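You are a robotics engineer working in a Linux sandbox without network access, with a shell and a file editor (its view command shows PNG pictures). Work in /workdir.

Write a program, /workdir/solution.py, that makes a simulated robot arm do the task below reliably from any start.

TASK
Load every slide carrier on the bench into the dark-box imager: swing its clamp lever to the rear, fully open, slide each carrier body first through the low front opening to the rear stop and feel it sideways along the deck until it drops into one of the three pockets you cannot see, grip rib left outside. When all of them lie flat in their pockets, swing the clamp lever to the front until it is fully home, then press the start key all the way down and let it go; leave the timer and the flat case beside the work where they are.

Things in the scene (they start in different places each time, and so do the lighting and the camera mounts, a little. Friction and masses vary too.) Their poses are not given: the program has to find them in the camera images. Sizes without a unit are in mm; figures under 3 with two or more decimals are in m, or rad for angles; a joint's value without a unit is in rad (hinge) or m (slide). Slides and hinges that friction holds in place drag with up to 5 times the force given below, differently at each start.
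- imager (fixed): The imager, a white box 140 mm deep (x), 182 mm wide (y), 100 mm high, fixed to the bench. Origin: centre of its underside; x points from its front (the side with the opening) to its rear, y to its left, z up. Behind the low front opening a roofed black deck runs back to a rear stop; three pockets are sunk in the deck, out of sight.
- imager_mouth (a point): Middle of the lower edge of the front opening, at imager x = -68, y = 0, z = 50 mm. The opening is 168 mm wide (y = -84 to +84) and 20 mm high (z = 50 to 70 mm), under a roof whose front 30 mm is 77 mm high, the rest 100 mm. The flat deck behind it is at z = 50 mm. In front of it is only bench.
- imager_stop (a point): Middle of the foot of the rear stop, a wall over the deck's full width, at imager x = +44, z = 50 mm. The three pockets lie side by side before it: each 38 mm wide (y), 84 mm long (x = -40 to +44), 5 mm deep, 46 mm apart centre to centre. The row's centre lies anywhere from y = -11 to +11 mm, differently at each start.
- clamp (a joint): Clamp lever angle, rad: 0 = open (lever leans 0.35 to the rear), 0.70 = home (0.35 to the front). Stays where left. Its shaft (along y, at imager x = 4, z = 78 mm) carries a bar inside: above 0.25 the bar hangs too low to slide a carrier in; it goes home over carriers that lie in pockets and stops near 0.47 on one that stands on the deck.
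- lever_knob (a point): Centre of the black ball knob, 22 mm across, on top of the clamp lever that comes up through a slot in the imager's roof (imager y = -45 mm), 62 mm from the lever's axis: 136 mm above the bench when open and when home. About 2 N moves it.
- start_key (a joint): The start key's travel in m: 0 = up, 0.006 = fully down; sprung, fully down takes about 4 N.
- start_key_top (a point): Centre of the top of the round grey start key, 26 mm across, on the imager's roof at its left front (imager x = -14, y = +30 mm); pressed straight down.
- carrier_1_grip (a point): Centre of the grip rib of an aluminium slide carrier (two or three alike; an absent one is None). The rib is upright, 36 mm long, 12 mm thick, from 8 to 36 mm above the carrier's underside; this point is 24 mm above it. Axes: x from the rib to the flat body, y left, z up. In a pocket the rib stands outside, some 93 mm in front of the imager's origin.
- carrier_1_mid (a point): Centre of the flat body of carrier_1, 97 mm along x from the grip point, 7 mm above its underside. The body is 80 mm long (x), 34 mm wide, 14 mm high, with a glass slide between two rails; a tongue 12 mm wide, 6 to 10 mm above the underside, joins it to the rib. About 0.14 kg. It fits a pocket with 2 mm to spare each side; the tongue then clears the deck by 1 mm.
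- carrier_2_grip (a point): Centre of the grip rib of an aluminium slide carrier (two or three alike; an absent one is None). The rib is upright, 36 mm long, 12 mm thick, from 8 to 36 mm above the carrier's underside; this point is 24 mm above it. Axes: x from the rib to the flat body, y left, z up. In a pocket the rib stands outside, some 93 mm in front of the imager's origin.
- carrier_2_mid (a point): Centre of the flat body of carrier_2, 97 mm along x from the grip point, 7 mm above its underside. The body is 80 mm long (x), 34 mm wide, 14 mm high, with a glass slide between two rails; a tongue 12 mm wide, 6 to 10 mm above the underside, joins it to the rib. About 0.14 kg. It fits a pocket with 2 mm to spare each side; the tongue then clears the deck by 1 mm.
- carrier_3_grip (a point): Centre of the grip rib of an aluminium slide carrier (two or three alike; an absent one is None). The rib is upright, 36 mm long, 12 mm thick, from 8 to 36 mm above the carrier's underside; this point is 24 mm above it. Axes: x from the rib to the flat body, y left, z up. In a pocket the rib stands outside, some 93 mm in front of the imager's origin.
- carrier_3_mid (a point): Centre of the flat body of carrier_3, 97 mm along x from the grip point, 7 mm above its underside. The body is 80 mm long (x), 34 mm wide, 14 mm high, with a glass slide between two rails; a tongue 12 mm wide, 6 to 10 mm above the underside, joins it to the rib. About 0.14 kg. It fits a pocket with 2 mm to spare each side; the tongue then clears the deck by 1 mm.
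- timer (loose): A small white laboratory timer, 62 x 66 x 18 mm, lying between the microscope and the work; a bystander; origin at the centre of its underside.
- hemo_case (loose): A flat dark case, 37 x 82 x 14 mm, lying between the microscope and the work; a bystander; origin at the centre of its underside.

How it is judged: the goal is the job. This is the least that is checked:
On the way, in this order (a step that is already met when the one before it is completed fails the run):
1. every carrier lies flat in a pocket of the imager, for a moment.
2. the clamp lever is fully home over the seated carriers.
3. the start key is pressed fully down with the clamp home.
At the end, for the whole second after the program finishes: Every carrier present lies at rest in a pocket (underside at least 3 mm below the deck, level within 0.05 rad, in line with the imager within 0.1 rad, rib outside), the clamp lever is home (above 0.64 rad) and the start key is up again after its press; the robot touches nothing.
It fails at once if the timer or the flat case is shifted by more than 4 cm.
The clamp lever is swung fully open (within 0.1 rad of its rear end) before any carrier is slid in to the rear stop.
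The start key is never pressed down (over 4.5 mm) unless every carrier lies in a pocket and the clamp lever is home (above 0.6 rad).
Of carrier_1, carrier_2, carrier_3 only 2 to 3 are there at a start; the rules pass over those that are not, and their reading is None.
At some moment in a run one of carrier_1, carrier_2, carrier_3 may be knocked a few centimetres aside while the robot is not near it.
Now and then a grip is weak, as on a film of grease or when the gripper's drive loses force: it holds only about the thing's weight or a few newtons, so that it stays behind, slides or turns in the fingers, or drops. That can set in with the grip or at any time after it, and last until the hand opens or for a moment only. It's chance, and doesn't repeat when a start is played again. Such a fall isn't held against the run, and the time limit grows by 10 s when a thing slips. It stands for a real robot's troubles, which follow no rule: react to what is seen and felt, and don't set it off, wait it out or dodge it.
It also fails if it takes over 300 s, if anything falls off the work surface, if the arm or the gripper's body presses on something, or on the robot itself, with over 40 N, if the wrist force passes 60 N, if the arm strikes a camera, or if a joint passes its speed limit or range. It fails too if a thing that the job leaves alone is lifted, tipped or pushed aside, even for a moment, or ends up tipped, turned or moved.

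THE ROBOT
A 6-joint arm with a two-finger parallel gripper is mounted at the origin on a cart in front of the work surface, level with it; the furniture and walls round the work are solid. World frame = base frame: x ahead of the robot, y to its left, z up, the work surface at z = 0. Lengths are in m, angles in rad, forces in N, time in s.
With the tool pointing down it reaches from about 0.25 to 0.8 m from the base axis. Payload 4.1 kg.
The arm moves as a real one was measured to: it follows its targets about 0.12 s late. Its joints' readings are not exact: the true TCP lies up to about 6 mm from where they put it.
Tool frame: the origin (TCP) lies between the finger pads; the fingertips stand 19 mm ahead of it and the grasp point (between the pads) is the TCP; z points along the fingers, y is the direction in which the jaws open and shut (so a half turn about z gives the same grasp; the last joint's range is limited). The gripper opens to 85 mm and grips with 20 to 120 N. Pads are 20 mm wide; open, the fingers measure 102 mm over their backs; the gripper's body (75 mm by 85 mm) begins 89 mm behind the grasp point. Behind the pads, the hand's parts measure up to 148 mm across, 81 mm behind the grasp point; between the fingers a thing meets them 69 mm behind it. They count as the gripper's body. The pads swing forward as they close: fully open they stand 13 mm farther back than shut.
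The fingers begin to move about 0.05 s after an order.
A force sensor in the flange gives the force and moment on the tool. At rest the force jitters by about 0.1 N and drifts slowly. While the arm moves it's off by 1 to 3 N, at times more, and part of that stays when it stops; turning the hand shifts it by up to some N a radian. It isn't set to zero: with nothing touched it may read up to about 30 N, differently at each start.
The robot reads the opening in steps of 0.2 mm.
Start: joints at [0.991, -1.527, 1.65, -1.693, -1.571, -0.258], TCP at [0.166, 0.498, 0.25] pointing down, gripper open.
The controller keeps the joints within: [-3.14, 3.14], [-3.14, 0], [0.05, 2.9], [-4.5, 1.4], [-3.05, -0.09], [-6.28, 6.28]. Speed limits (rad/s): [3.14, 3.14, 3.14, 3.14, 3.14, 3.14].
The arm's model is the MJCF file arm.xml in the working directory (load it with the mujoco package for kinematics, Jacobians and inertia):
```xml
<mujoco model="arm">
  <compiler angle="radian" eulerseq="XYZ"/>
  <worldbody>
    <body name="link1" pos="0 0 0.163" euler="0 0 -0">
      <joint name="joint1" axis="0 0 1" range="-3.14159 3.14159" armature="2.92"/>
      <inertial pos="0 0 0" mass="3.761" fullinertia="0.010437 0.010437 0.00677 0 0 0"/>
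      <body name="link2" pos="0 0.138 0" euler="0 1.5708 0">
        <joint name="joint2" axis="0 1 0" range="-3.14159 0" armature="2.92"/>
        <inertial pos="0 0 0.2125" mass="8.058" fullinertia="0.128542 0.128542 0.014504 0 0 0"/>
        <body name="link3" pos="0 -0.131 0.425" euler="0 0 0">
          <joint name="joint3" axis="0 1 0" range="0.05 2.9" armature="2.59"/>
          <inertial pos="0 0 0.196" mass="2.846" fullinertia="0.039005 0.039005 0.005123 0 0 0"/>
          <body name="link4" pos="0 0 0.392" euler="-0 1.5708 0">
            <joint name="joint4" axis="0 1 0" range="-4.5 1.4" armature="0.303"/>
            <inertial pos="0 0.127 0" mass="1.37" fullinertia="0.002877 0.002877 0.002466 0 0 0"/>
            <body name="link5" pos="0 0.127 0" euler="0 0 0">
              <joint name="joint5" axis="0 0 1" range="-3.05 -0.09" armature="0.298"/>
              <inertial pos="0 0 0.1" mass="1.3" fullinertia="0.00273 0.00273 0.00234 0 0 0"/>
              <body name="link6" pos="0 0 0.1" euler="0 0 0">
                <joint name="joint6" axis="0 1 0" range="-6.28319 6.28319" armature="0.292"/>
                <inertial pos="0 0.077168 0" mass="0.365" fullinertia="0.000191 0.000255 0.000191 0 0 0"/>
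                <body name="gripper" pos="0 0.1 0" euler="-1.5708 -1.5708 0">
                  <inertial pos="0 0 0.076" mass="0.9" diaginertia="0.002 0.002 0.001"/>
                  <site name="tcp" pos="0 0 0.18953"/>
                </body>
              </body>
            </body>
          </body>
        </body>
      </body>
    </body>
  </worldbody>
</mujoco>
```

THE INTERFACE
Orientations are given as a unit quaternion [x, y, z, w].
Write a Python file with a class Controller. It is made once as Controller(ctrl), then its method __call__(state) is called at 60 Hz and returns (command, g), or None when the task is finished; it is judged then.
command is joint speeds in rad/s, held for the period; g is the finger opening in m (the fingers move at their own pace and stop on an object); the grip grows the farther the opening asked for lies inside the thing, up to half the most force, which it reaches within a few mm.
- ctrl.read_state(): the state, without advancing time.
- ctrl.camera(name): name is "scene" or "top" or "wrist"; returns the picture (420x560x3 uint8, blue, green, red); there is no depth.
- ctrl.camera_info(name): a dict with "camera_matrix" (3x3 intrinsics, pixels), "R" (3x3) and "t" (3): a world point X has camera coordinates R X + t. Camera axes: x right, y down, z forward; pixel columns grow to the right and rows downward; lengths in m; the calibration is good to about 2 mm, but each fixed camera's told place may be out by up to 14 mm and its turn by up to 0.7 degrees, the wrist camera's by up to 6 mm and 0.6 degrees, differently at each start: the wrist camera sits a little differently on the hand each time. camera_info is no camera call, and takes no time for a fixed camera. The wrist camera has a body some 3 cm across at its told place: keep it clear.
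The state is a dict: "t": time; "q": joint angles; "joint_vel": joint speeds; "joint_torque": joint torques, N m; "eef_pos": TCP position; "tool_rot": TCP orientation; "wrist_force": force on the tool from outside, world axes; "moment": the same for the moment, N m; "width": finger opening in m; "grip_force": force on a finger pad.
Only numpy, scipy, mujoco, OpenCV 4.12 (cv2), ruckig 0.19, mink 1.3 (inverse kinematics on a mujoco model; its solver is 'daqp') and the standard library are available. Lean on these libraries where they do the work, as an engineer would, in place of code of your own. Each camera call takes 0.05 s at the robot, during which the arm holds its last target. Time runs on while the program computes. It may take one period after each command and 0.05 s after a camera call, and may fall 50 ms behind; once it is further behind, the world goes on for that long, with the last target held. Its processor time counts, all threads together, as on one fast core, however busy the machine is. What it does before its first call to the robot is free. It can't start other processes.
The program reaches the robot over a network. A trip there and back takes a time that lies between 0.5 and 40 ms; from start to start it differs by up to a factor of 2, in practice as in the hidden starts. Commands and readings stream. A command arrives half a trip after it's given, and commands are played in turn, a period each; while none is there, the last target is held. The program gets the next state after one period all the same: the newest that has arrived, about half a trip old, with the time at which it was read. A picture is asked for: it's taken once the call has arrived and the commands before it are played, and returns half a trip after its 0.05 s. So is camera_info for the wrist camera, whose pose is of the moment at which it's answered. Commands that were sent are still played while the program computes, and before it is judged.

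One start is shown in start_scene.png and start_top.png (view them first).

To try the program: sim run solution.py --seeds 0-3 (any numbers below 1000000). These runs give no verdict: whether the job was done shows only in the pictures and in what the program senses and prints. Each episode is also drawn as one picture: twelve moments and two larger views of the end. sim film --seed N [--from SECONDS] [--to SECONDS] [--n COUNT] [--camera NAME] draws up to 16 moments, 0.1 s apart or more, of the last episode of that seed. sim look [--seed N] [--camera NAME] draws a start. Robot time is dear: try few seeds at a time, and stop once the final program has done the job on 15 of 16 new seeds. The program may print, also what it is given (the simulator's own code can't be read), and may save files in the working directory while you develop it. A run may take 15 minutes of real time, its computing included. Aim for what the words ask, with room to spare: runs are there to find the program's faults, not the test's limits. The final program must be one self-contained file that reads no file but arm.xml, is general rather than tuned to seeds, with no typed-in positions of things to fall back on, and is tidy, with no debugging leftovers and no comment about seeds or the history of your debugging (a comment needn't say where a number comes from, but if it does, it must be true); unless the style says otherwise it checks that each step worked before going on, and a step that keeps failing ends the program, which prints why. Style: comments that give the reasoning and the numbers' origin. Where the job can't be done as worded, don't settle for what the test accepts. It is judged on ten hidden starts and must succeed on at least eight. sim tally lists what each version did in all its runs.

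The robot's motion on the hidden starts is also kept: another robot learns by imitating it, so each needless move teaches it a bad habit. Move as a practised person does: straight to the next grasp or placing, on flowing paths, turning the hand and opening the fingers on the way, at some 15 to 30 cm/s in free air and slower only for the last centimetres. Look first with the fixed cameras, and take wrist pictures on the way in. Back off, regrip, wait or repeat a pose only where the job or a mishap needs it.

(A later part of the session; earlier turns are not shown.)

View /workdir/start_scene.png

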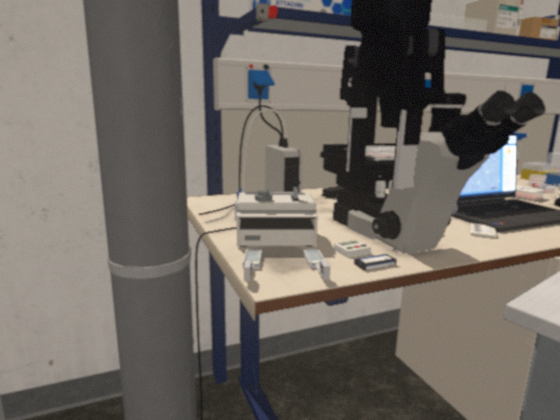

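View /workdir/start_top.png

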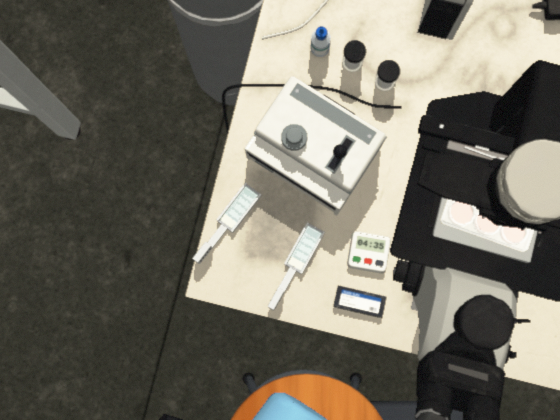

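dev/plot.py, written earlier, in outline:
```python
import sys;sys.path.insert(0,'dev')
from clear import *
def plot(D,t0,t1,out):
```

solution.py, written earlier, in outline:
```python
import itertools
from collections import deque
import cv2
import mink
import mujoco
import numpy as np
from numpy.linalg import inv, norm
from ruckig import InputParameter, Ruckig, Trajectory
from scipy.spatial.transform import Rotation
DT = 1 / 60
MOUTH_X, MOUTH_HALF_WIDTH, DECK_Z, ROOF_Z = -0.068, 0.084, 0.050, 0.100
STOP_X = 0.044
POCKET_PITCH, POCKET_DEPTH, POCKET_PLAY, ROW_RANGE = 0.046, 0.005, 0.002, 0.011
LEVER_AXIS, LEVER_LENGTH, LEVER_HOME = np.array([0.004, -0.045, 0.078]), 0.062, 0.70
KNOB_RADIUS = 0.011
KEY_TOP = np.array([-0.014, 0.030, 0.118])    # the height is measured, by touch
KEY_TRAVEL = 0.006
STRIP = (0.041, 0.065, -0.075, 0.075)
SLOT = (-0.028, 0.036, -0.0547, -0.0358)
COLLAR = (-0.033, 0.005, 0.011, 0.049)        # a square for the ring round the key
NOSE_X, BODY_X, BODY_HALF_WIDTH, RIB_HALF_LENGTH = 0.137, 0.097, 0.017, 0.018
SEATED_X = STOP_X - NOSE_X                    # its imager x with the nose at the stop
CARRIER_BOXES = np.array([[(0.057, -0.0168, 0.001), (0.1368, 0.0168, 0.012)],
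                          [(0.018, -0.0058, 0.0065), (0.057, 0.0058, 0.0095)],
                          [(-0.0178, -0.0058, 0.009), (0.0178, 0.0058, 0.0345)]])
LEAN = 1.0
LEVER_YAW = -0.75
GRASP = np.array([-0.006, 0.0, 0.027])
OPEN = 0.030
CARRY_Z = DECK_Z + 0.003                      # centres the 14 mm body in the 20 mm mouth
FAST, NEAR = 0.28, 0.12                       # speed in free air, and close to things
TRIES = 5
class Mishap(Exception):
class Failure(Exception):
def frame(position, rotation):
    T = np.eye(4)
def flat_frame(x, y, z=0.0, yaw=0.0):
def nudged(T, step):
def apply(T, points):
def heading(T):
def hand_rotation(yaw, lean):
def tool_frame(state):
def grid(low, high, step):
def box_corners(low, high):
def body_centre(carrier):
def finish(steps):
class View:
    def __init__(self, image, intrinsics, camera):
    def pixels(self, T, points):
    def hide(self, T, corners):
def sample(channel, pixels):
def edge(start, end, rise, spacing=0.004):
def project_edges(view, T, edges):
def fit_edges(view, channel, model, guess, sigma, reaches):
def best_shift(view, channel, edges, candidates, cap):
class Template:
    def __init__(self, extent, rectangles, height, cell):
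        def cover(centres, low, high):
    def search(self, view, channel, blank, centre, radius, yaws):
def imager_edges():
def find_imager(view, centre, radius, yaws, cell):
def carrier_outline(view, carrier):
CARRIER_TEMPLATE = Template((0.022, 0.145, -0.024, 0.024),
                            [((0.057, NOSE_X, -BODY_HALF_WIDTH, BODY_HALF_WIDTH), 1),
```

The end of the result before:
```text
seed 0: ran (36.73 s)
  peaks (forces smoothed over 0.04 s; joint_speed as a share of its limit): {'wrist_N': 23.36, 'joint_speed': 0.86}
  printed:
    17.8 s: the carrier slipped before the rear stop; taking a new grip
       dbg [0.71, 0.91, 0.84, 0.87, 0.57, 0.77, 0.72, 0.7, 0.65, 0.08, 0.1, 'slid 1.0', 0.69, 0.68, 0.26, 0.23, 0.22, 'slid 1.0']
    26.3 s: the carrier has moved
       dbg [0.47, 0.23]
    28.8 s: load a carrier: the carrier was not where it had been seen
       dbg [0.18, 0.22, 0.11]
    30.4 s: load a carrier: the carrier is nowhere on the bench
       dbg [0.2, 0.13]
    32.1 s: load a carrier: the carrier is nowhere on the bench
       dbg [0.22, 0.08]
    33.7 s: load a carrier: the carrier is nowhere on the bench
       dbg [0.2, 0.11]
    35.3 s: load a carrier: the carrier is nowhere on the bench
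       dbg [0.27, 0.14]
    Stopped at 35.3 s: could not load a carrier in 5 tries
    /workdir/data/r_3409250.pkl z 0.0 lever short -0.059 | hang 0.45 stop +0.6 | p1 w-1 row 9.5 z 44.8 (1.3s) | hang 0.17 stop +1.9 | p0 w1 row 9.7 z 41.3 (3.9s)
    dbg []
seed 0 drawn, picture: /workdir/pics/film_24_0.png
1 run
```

```bash
cd /workdir; python dev/plot.py r_3409250 0 27
```

View /workdir/pics/a.png

View /workdir/pics/b.png

```text
((np.float64(0.04595894960744316), 'eye'), 19.6167)
```

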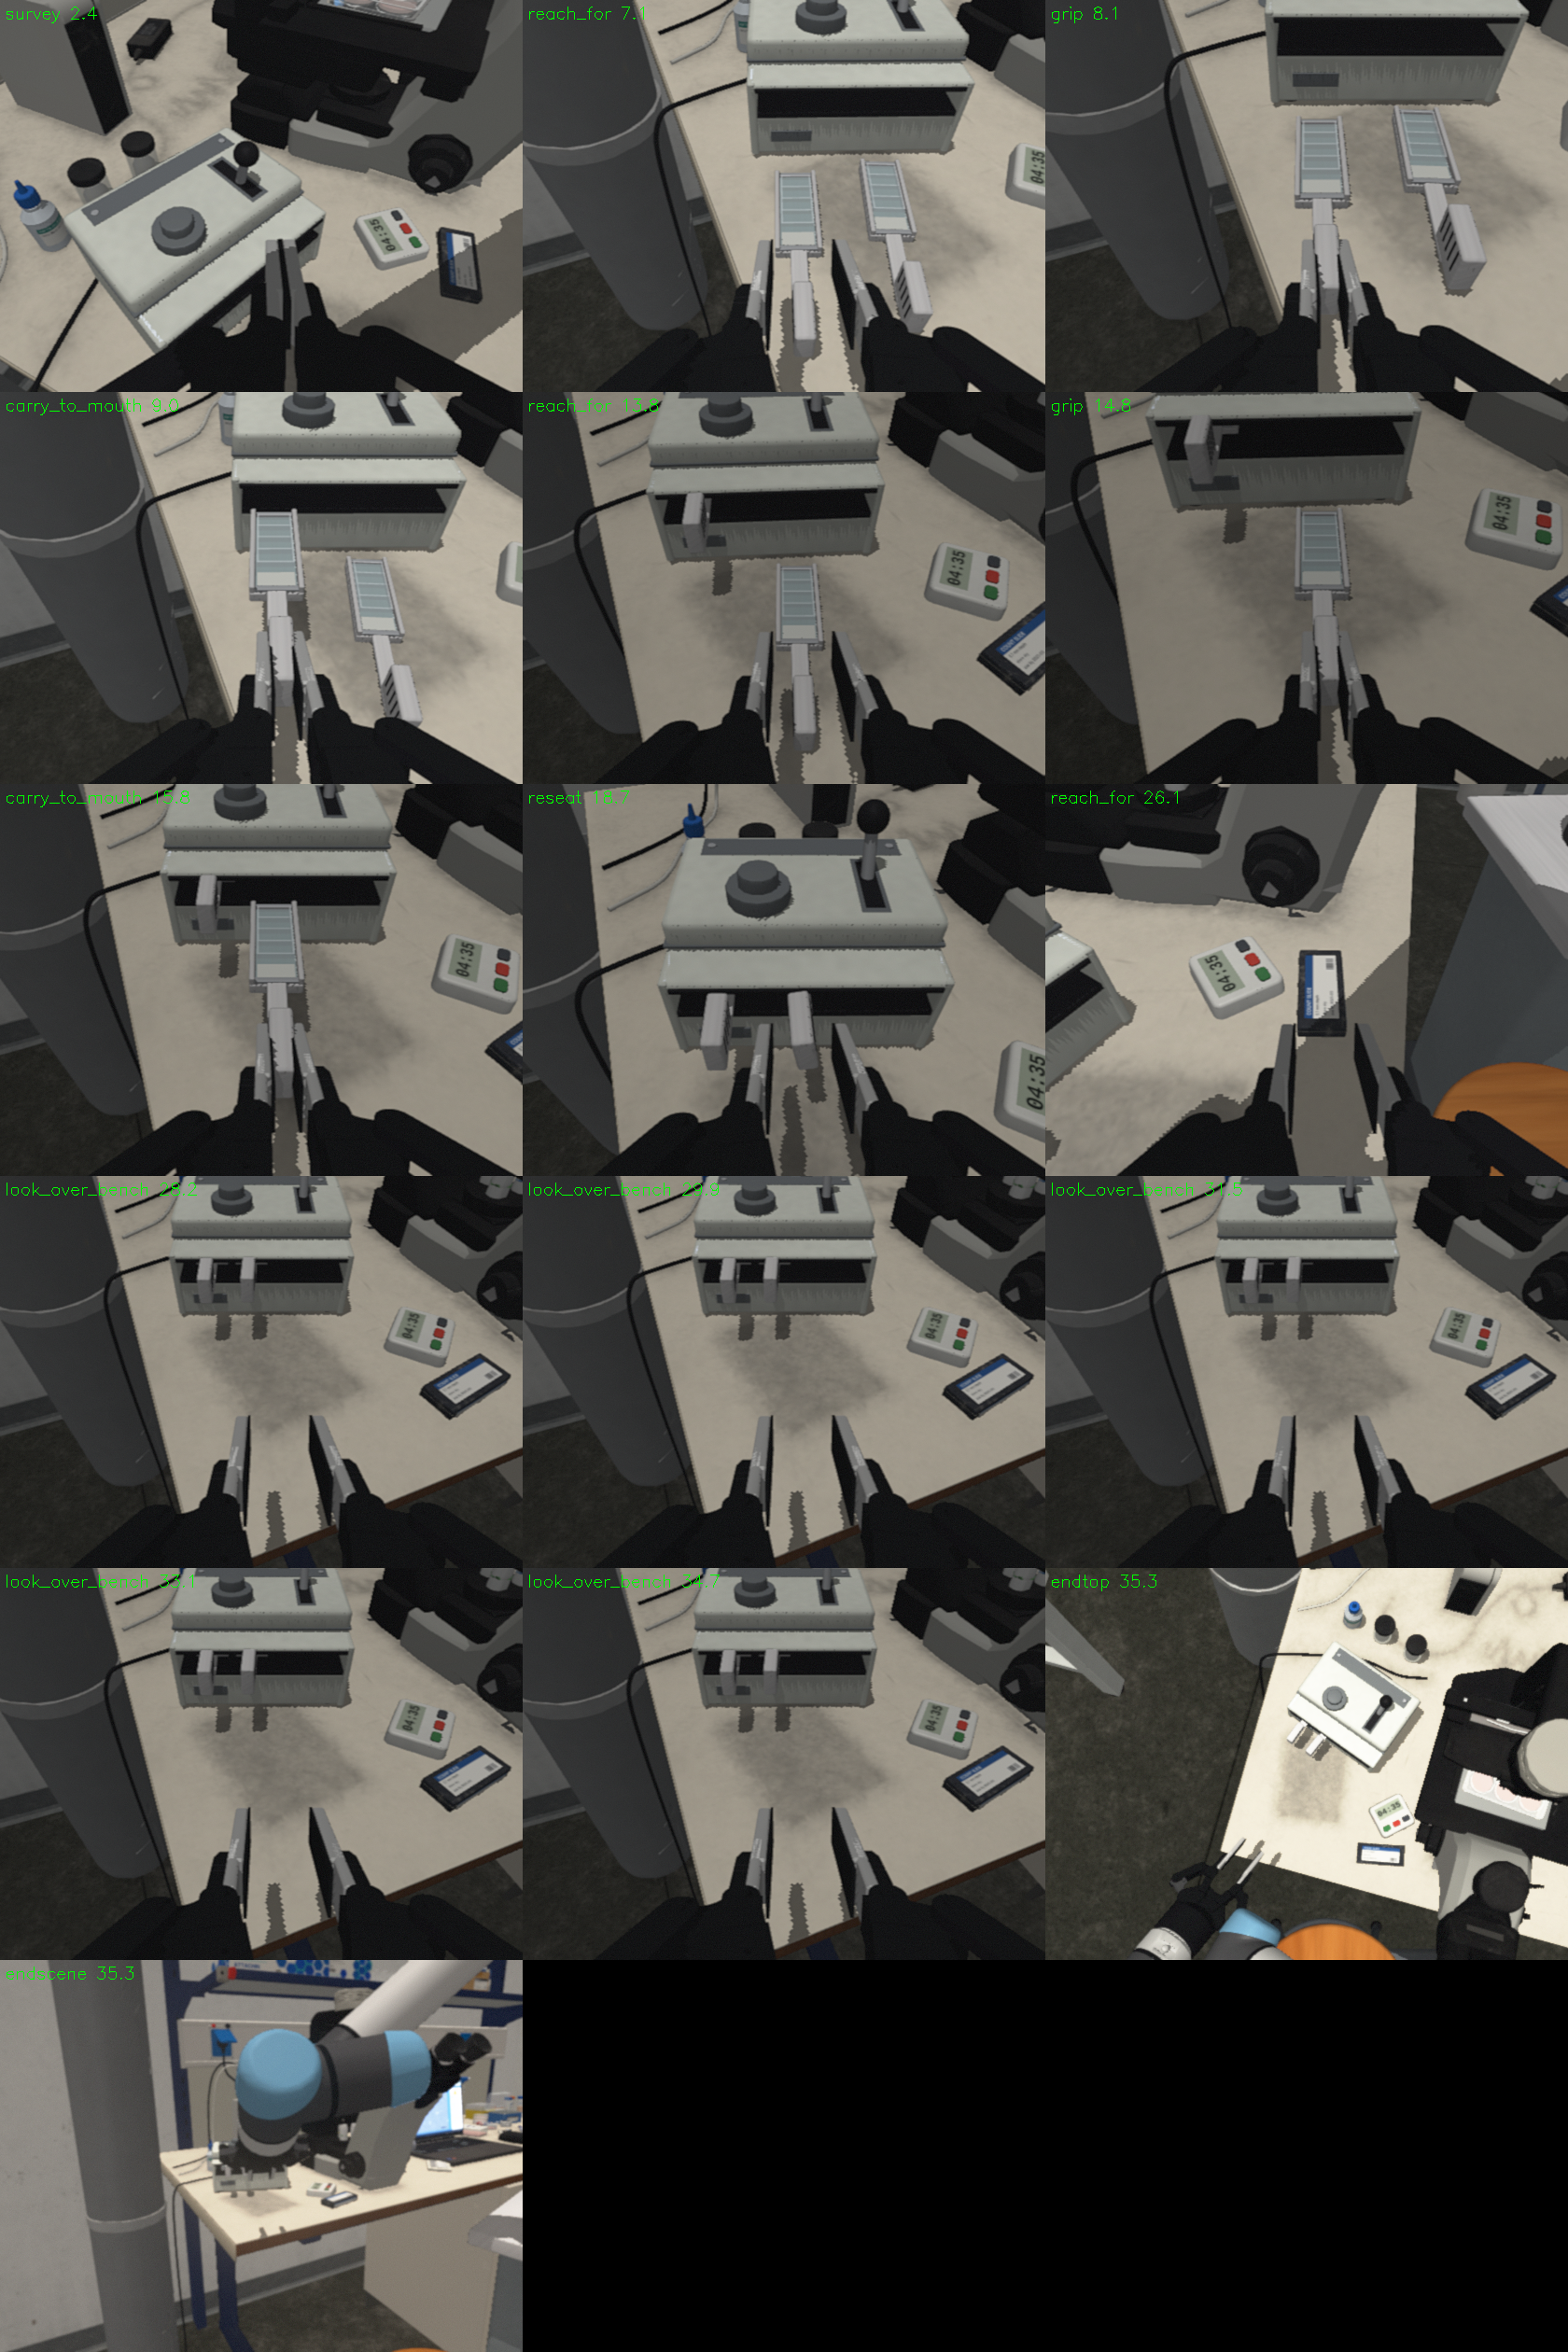

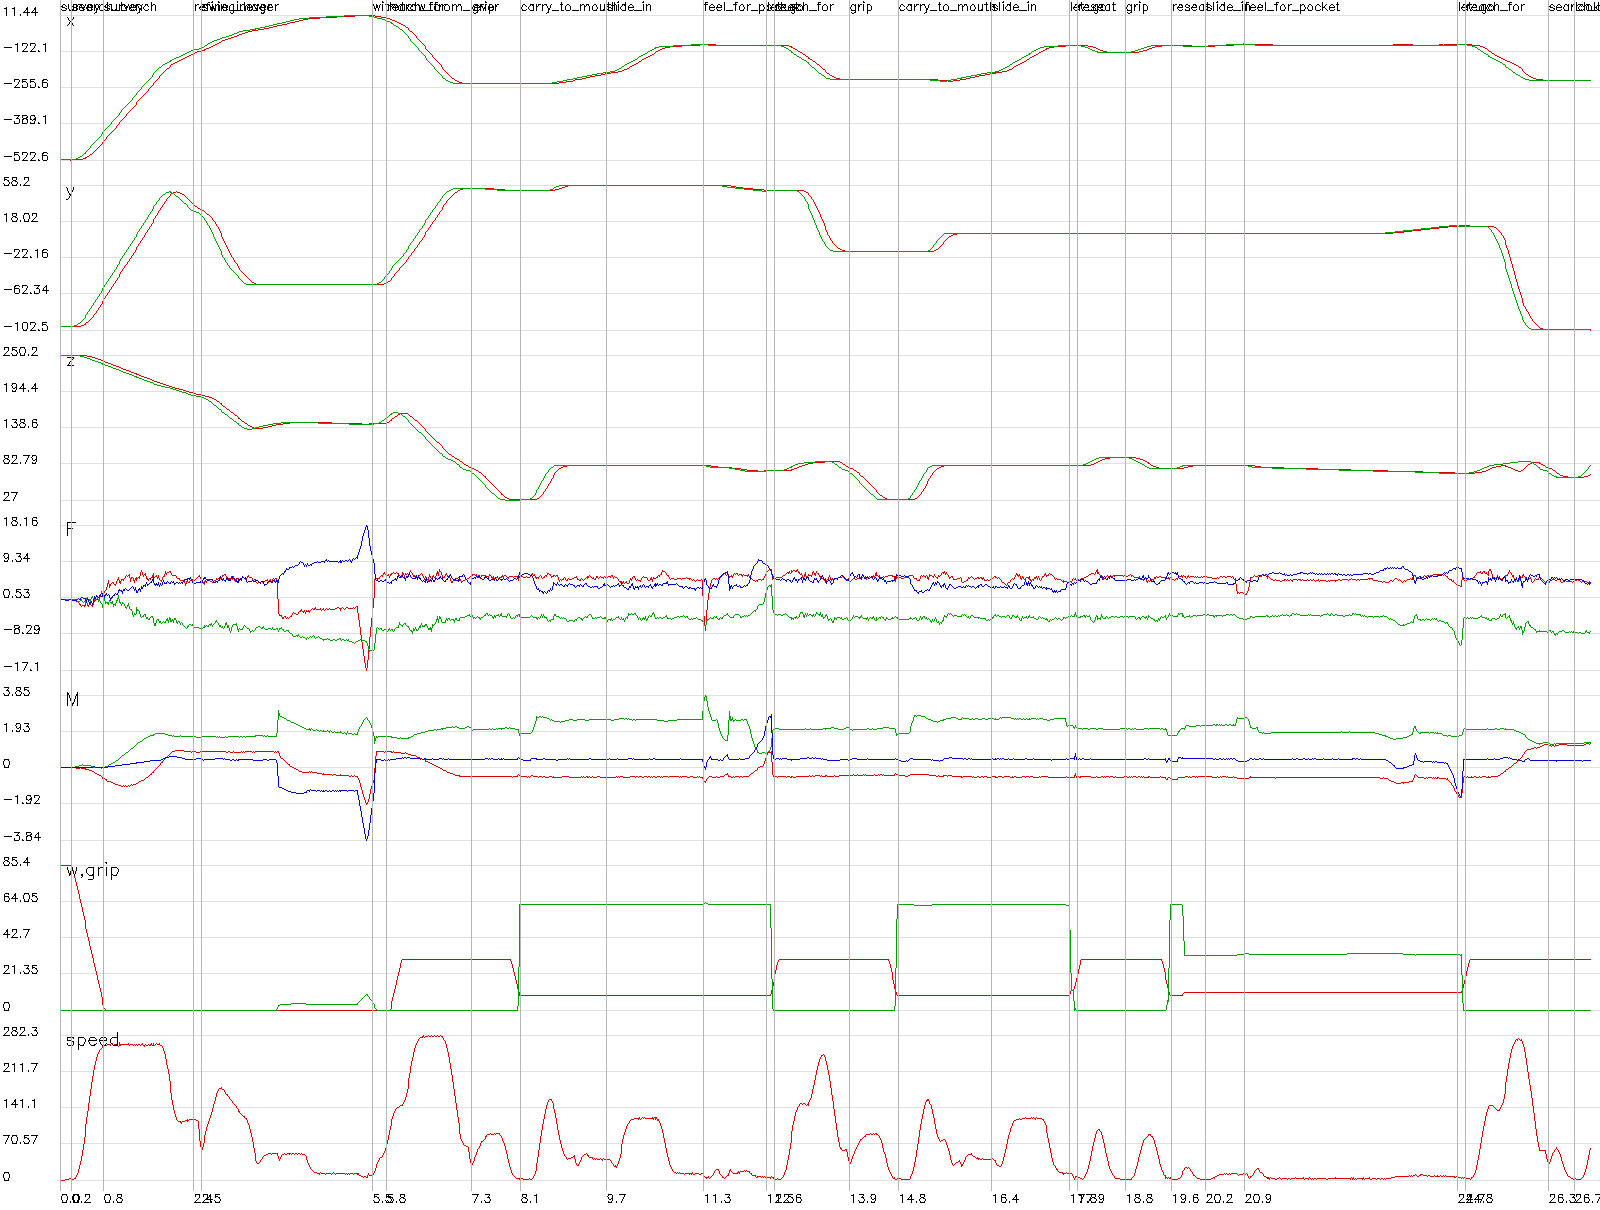

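```bash
cd /workdir; python - <<'E'
import sys;sys.path.insert(0,'dev')
from plot import *
D=pickle.load(open('data/r_3409250.pkl','rb')); plot(D,17.2,25,'pics/b.png'); plot(D,10.8,12.9,'pics/a.png')
E
```

View /workdir/pics/b.png

View /workdir/pics/a.png

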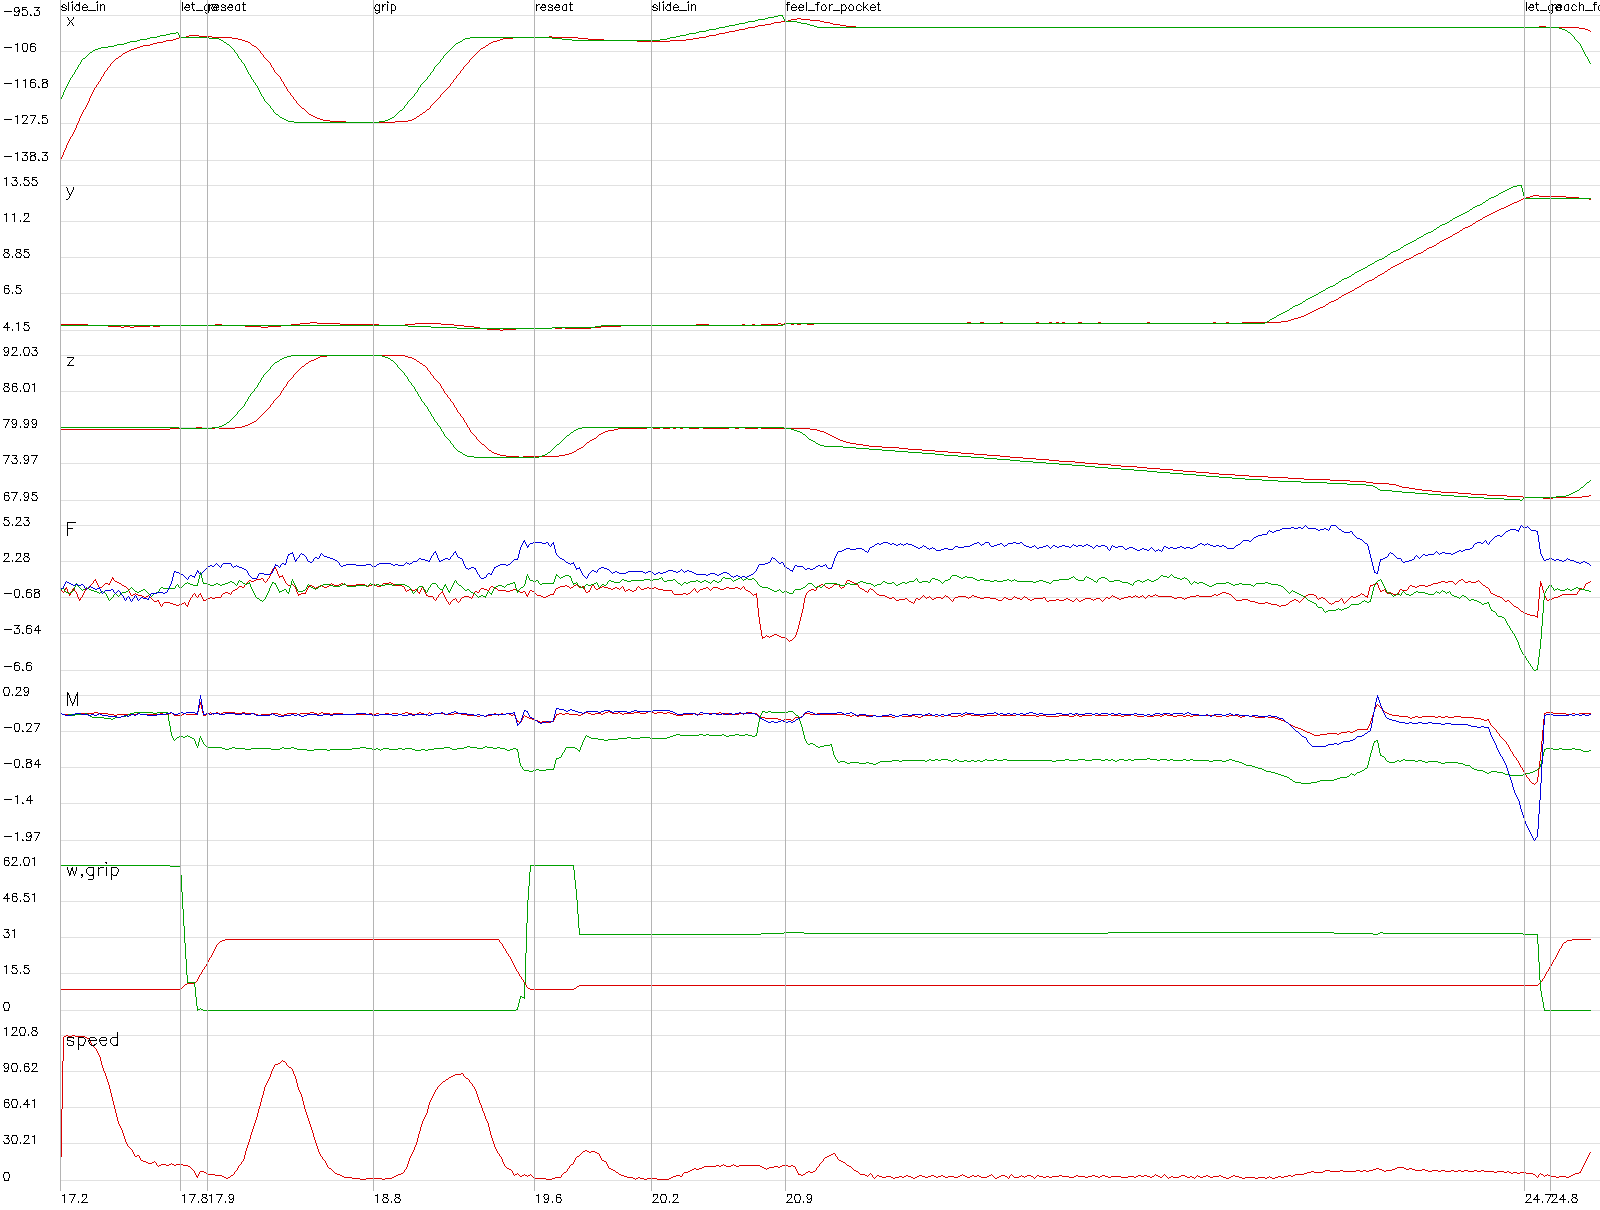

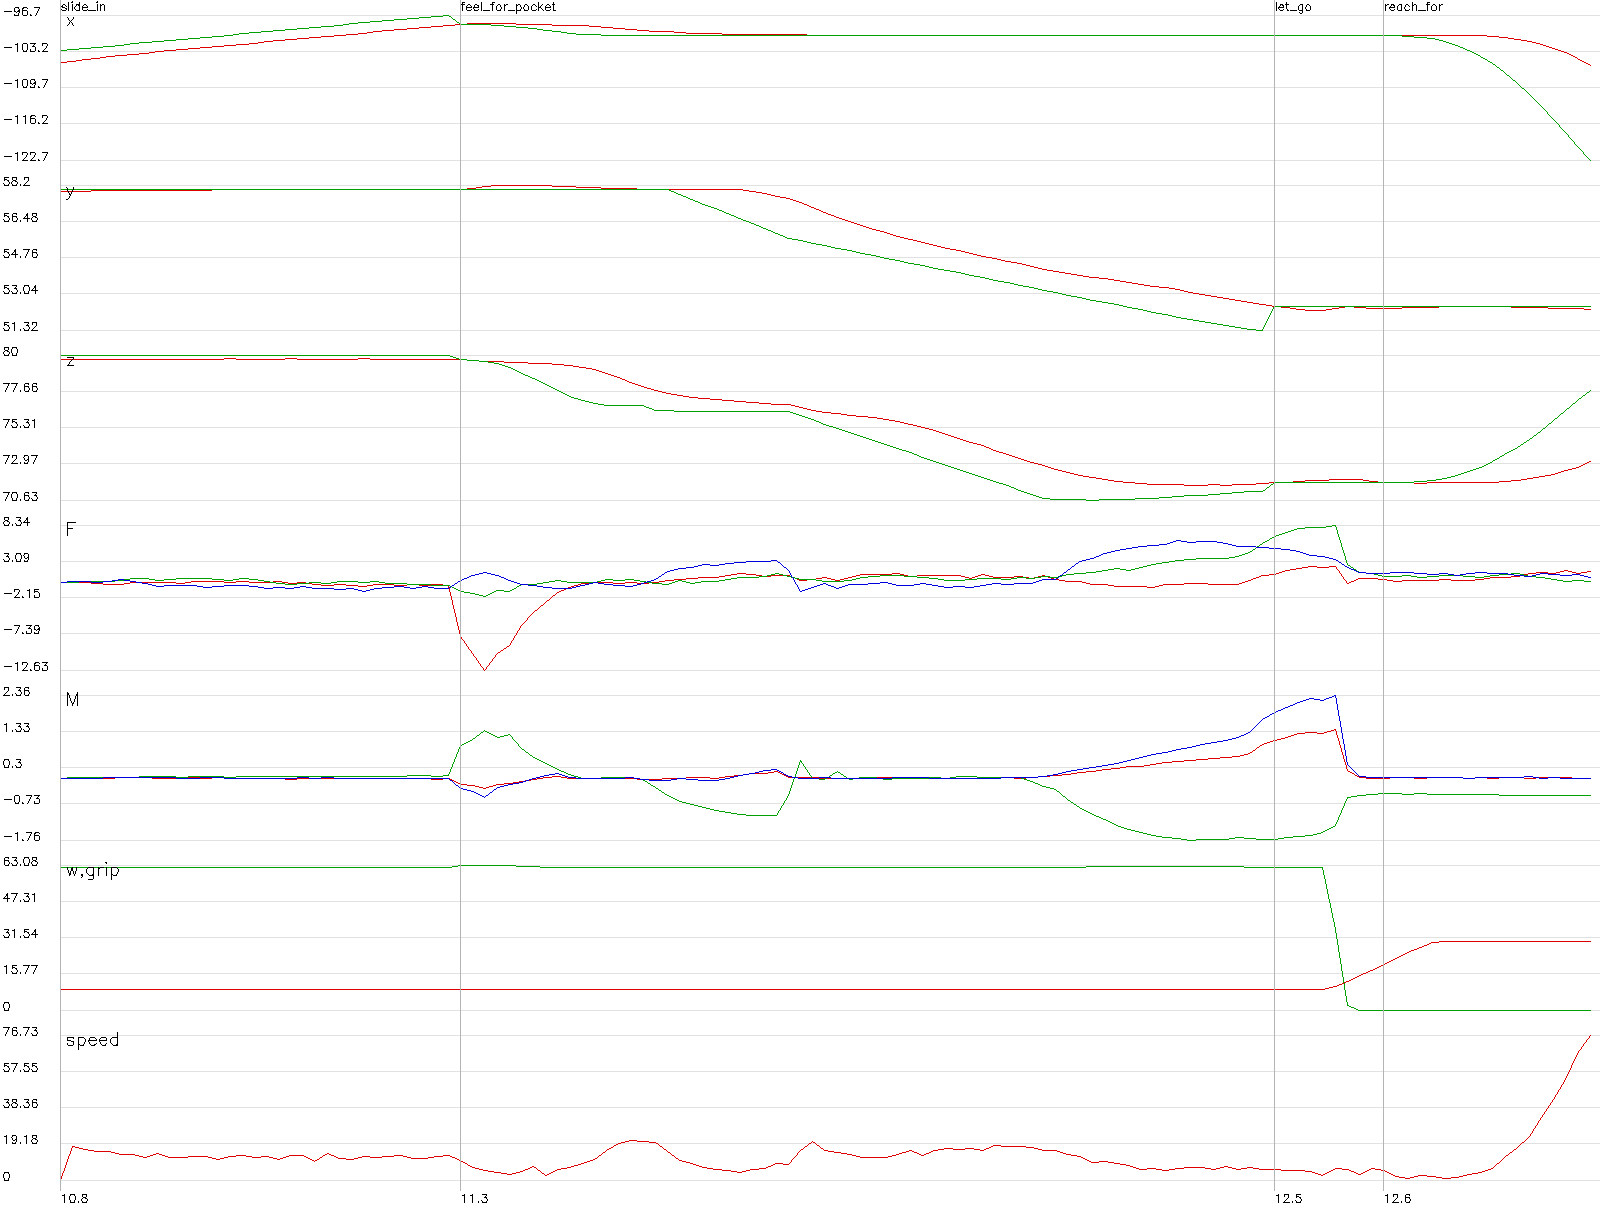

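```bash
cd /workdir; cat > dev/t13.py <<'E'
import sys;sys.path.insert(0,'.');sys.path.insert(0,'dev')
from solution import *
import pickle,glob
np.set_printoptions(precision=0,suppress=True,linewidth=200)
def cands(v,I):
    ms=finish(CARRIER_TEMPLATE.search(v,v.tint,v.bench_tint,apply(I,(-.24,-.01,0)),.16,heading(I)+grid(-.96,.96,.08))); tried=[]; out=[]
    for s,g in ms:
        if s<.5 or len(tried)==6: break
        if any(norm(body_centre(g)-body_centre(T))<.028 for T in tried): continue
        tried.append(g); C,q=finish(fit_edges(v,v.tint,lambda T:carrier_outline(v,T),g,(.005,.005,1e-5,1e-5,1e-5,.05),(5,3,2)))
        _,q2=finish(fit_edges(v,v.tint,lambda T:(lambda o:o[o[:,0,0]<.056])(carrier_outline(v,T)),C,[1e-4]*6,(2,)))
        p=apply(inv(I),C[:3,3])*1e3; out.append('%.2f/%.2f/%.2f(%d,%d)'%(s,q,q2,p[0],p[1]))
    return '  '.join(out)
if __name__=='__main__':
  for f in sorted(glob.glob('data/cap_*')):
    im,i=pickle.load(open(f,'rb'))['top']; v=View(im,i['camera_matrix'],frame(i['t'],i['R']))
    I=finish(find_imager(v,(.55,.3,0),.3,grid(-1.6,1.6,.08),.005)); print(f[9:16],cands(v,I))
  for f in sorted(glob.glob('data/r_*')):
    D=pickle.load(open(f,'rb'))
    for tag,im,cam,st in D['pics']:
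        if tag in('reach_for','look_over_bench'):
            v=View(im,D['K'],cam); tool=inv(cam)@D['H']
            for side in(1,-1): v.hide(tool,box_corners((-0.011,side*st['width']/2,-0.05),(0.011,side*(st['width']/2+.009),0.020)))
            print(f[7:14],tag[:5],round(st['t']),cands(v,D['I']))
E
python dev/t13.py
```

```text
2999409 0.89/0.84/0.77(-256,-17)  0.84/0.91/0.83(-229,45)  0.71/0.86/0.77(-255,-88)  0.65/0.55/0.00(-231,-106)  0.54/0.25/0.28(-117,113)  0.53/0.16/0.09(-220,-69)
3074765 0.95/0.89/0.89(-235,-12)  0.94/0.82/0.98(-252,-74)  0.93/0.80/0.76(-230,49)  0.64/0.20/0.06(-224,-113)  0.55/0.21/0.08(-69,-83)  0.53/0.24/0.21(-116,120)
3228916 0.96/0.84/0.83(-229,-22)  0.94/0.70/0.91(-228,-79)  0.94/0.80/0.80(-217,49)  0.73/0.55/0.04(-197,-110)  0.54/0.12/0.11(-276,-80)  0.53/0.30/0.23(-102,114)
3253891 0.98/0.83/0.83(-233,-21)  0.97/0.92/0.94(-239,53)  0.97/0.90/0.91(-248,-86)  0.74/0.44/0.00(-236,-108)  0.56/0.21/0.19(-124,107)  0.51/0.14/0.04(-42,-87)
3268334 0.96/0.86/0.94(-227,44)  0.96/0.88/0.92(-245,-86)  0.94/0.82/0.79(-239,-10)  0.60/0.23/0.16(-243,-98)  0.52/0.25/0.00(-367,39)
3271446 0.91/0.83/0.94(-249,-20)  0.86/0.86/0.87(-246,-77)  0.85/0.90/0.83(-252,52)  0.71/0.35/0.11(-88,122)  0.58/0.23/0.13(-230,-105)
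3366615 0.94/0.82/0.72(-238,-15)  0.88/0.87/0.85(-239,-70)  0.59/0.27/0.22(-71,-79)  0.56/0.14/0.00(-219,-123)  0.55/0.27/0.11(-109,113)  0.54/0.18/0.02(-108,-82)
3404586 0.96/0.85/0.66(-237,-13)  0.85/0.82/0.87(-212,-78)  0.78/0.76/0.67(-221,48)  0.74/0.46/0.02(-237,-133)  0.53/0.25/0.00(-382,-3)  0.53/0.13/0.02(-253,67)
3409250 0.95/0.89/0.85(-222,-14)  0.92/0.81/0.89(-235,54)  0.78/0.52/0.00(-226,-107)  0.57/0.25/0.21(-118,-83)  0.52/0.23/0.04(-34,-97)
3420510 0.95/0.87/0.92(-243,-11)  0.92/0.84/0.87(-234,40)  0.60/0.14/0.02(-248,-99)  0.59/0.34/0.02(-76,-75)  0.51/0.22/0.16(-112,-81)
3429686 0.93/0.90/0.94(-255,-16)  0.93/0.88/0.75(-243,-69)  0.89/0.86/0.83(-255,43)  0.81/0.52/0.00(-239,-103)  0.58/0.22/0.06(-67,-85)  0.54/0.20/0.20(-110,-87)
3463294 0.96/0.88/0.98(-239,-8)  0.93/0.80/0.94(-218,-81)  0.89/0.85/0.80(-246,55)  0.68/0.45/0.06(-246,-134)  0.51/0.25/0.00(-373,12)  0.50/0.17/0.11(-89,-90)
3409250 reach 7 0.91/0.70/0.86(-234,52)  0.87/0.65/0.76(-220,-15)  0.71/0.08/0.00(-193,-107)  0.55/0.10/0.00(-265,92)
3409250 reach 14 0.90/0.68/0.65(-221,-15)  0.66/0.26/0.14(-249,-18)  0.62/0.23/0.05(-239,61)  0.58/0.22/0.03(-118,37)  0.53/0.17/0.00(-229,-110)  0.52/0.00/0.03(-218,24)
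3409250 reach 26 0.68/0.18/0.00(-223,-119)  0.53/0.03/0.00(-104,15)  0.53/0.13/0.00(-277,-40)
3409250 look_ 28 0.65/0.22/0.00(-235,-114)  0.56/0.11/0.02(-304,55)  0.52/0.10/0.00(-122,82)
3409250 look_ 30 0.67/0.20/0.00(-235,-113)  0.56/0.13/0.02(-306,53)  0.53/0.09/0.00(-119,83)
3409250 look_ 31 0.67/0.22/0.00(-234,-113)  0.56/0.08/0.00(-302,55)  0.53/0.16/0.02(-113,89)
3409250 look_ 33 0.67/0.20/0.00(-236,-114)  0.56/0.11/0.02(-306,55)  0.53/0.10/0.00(-116,84)
3409250 look_ 35 0.67/0.27/0.00(-234,-112)  0.56/0.14/0.02(-308,52)  0.53/0.10/0.00(-118,83)
```

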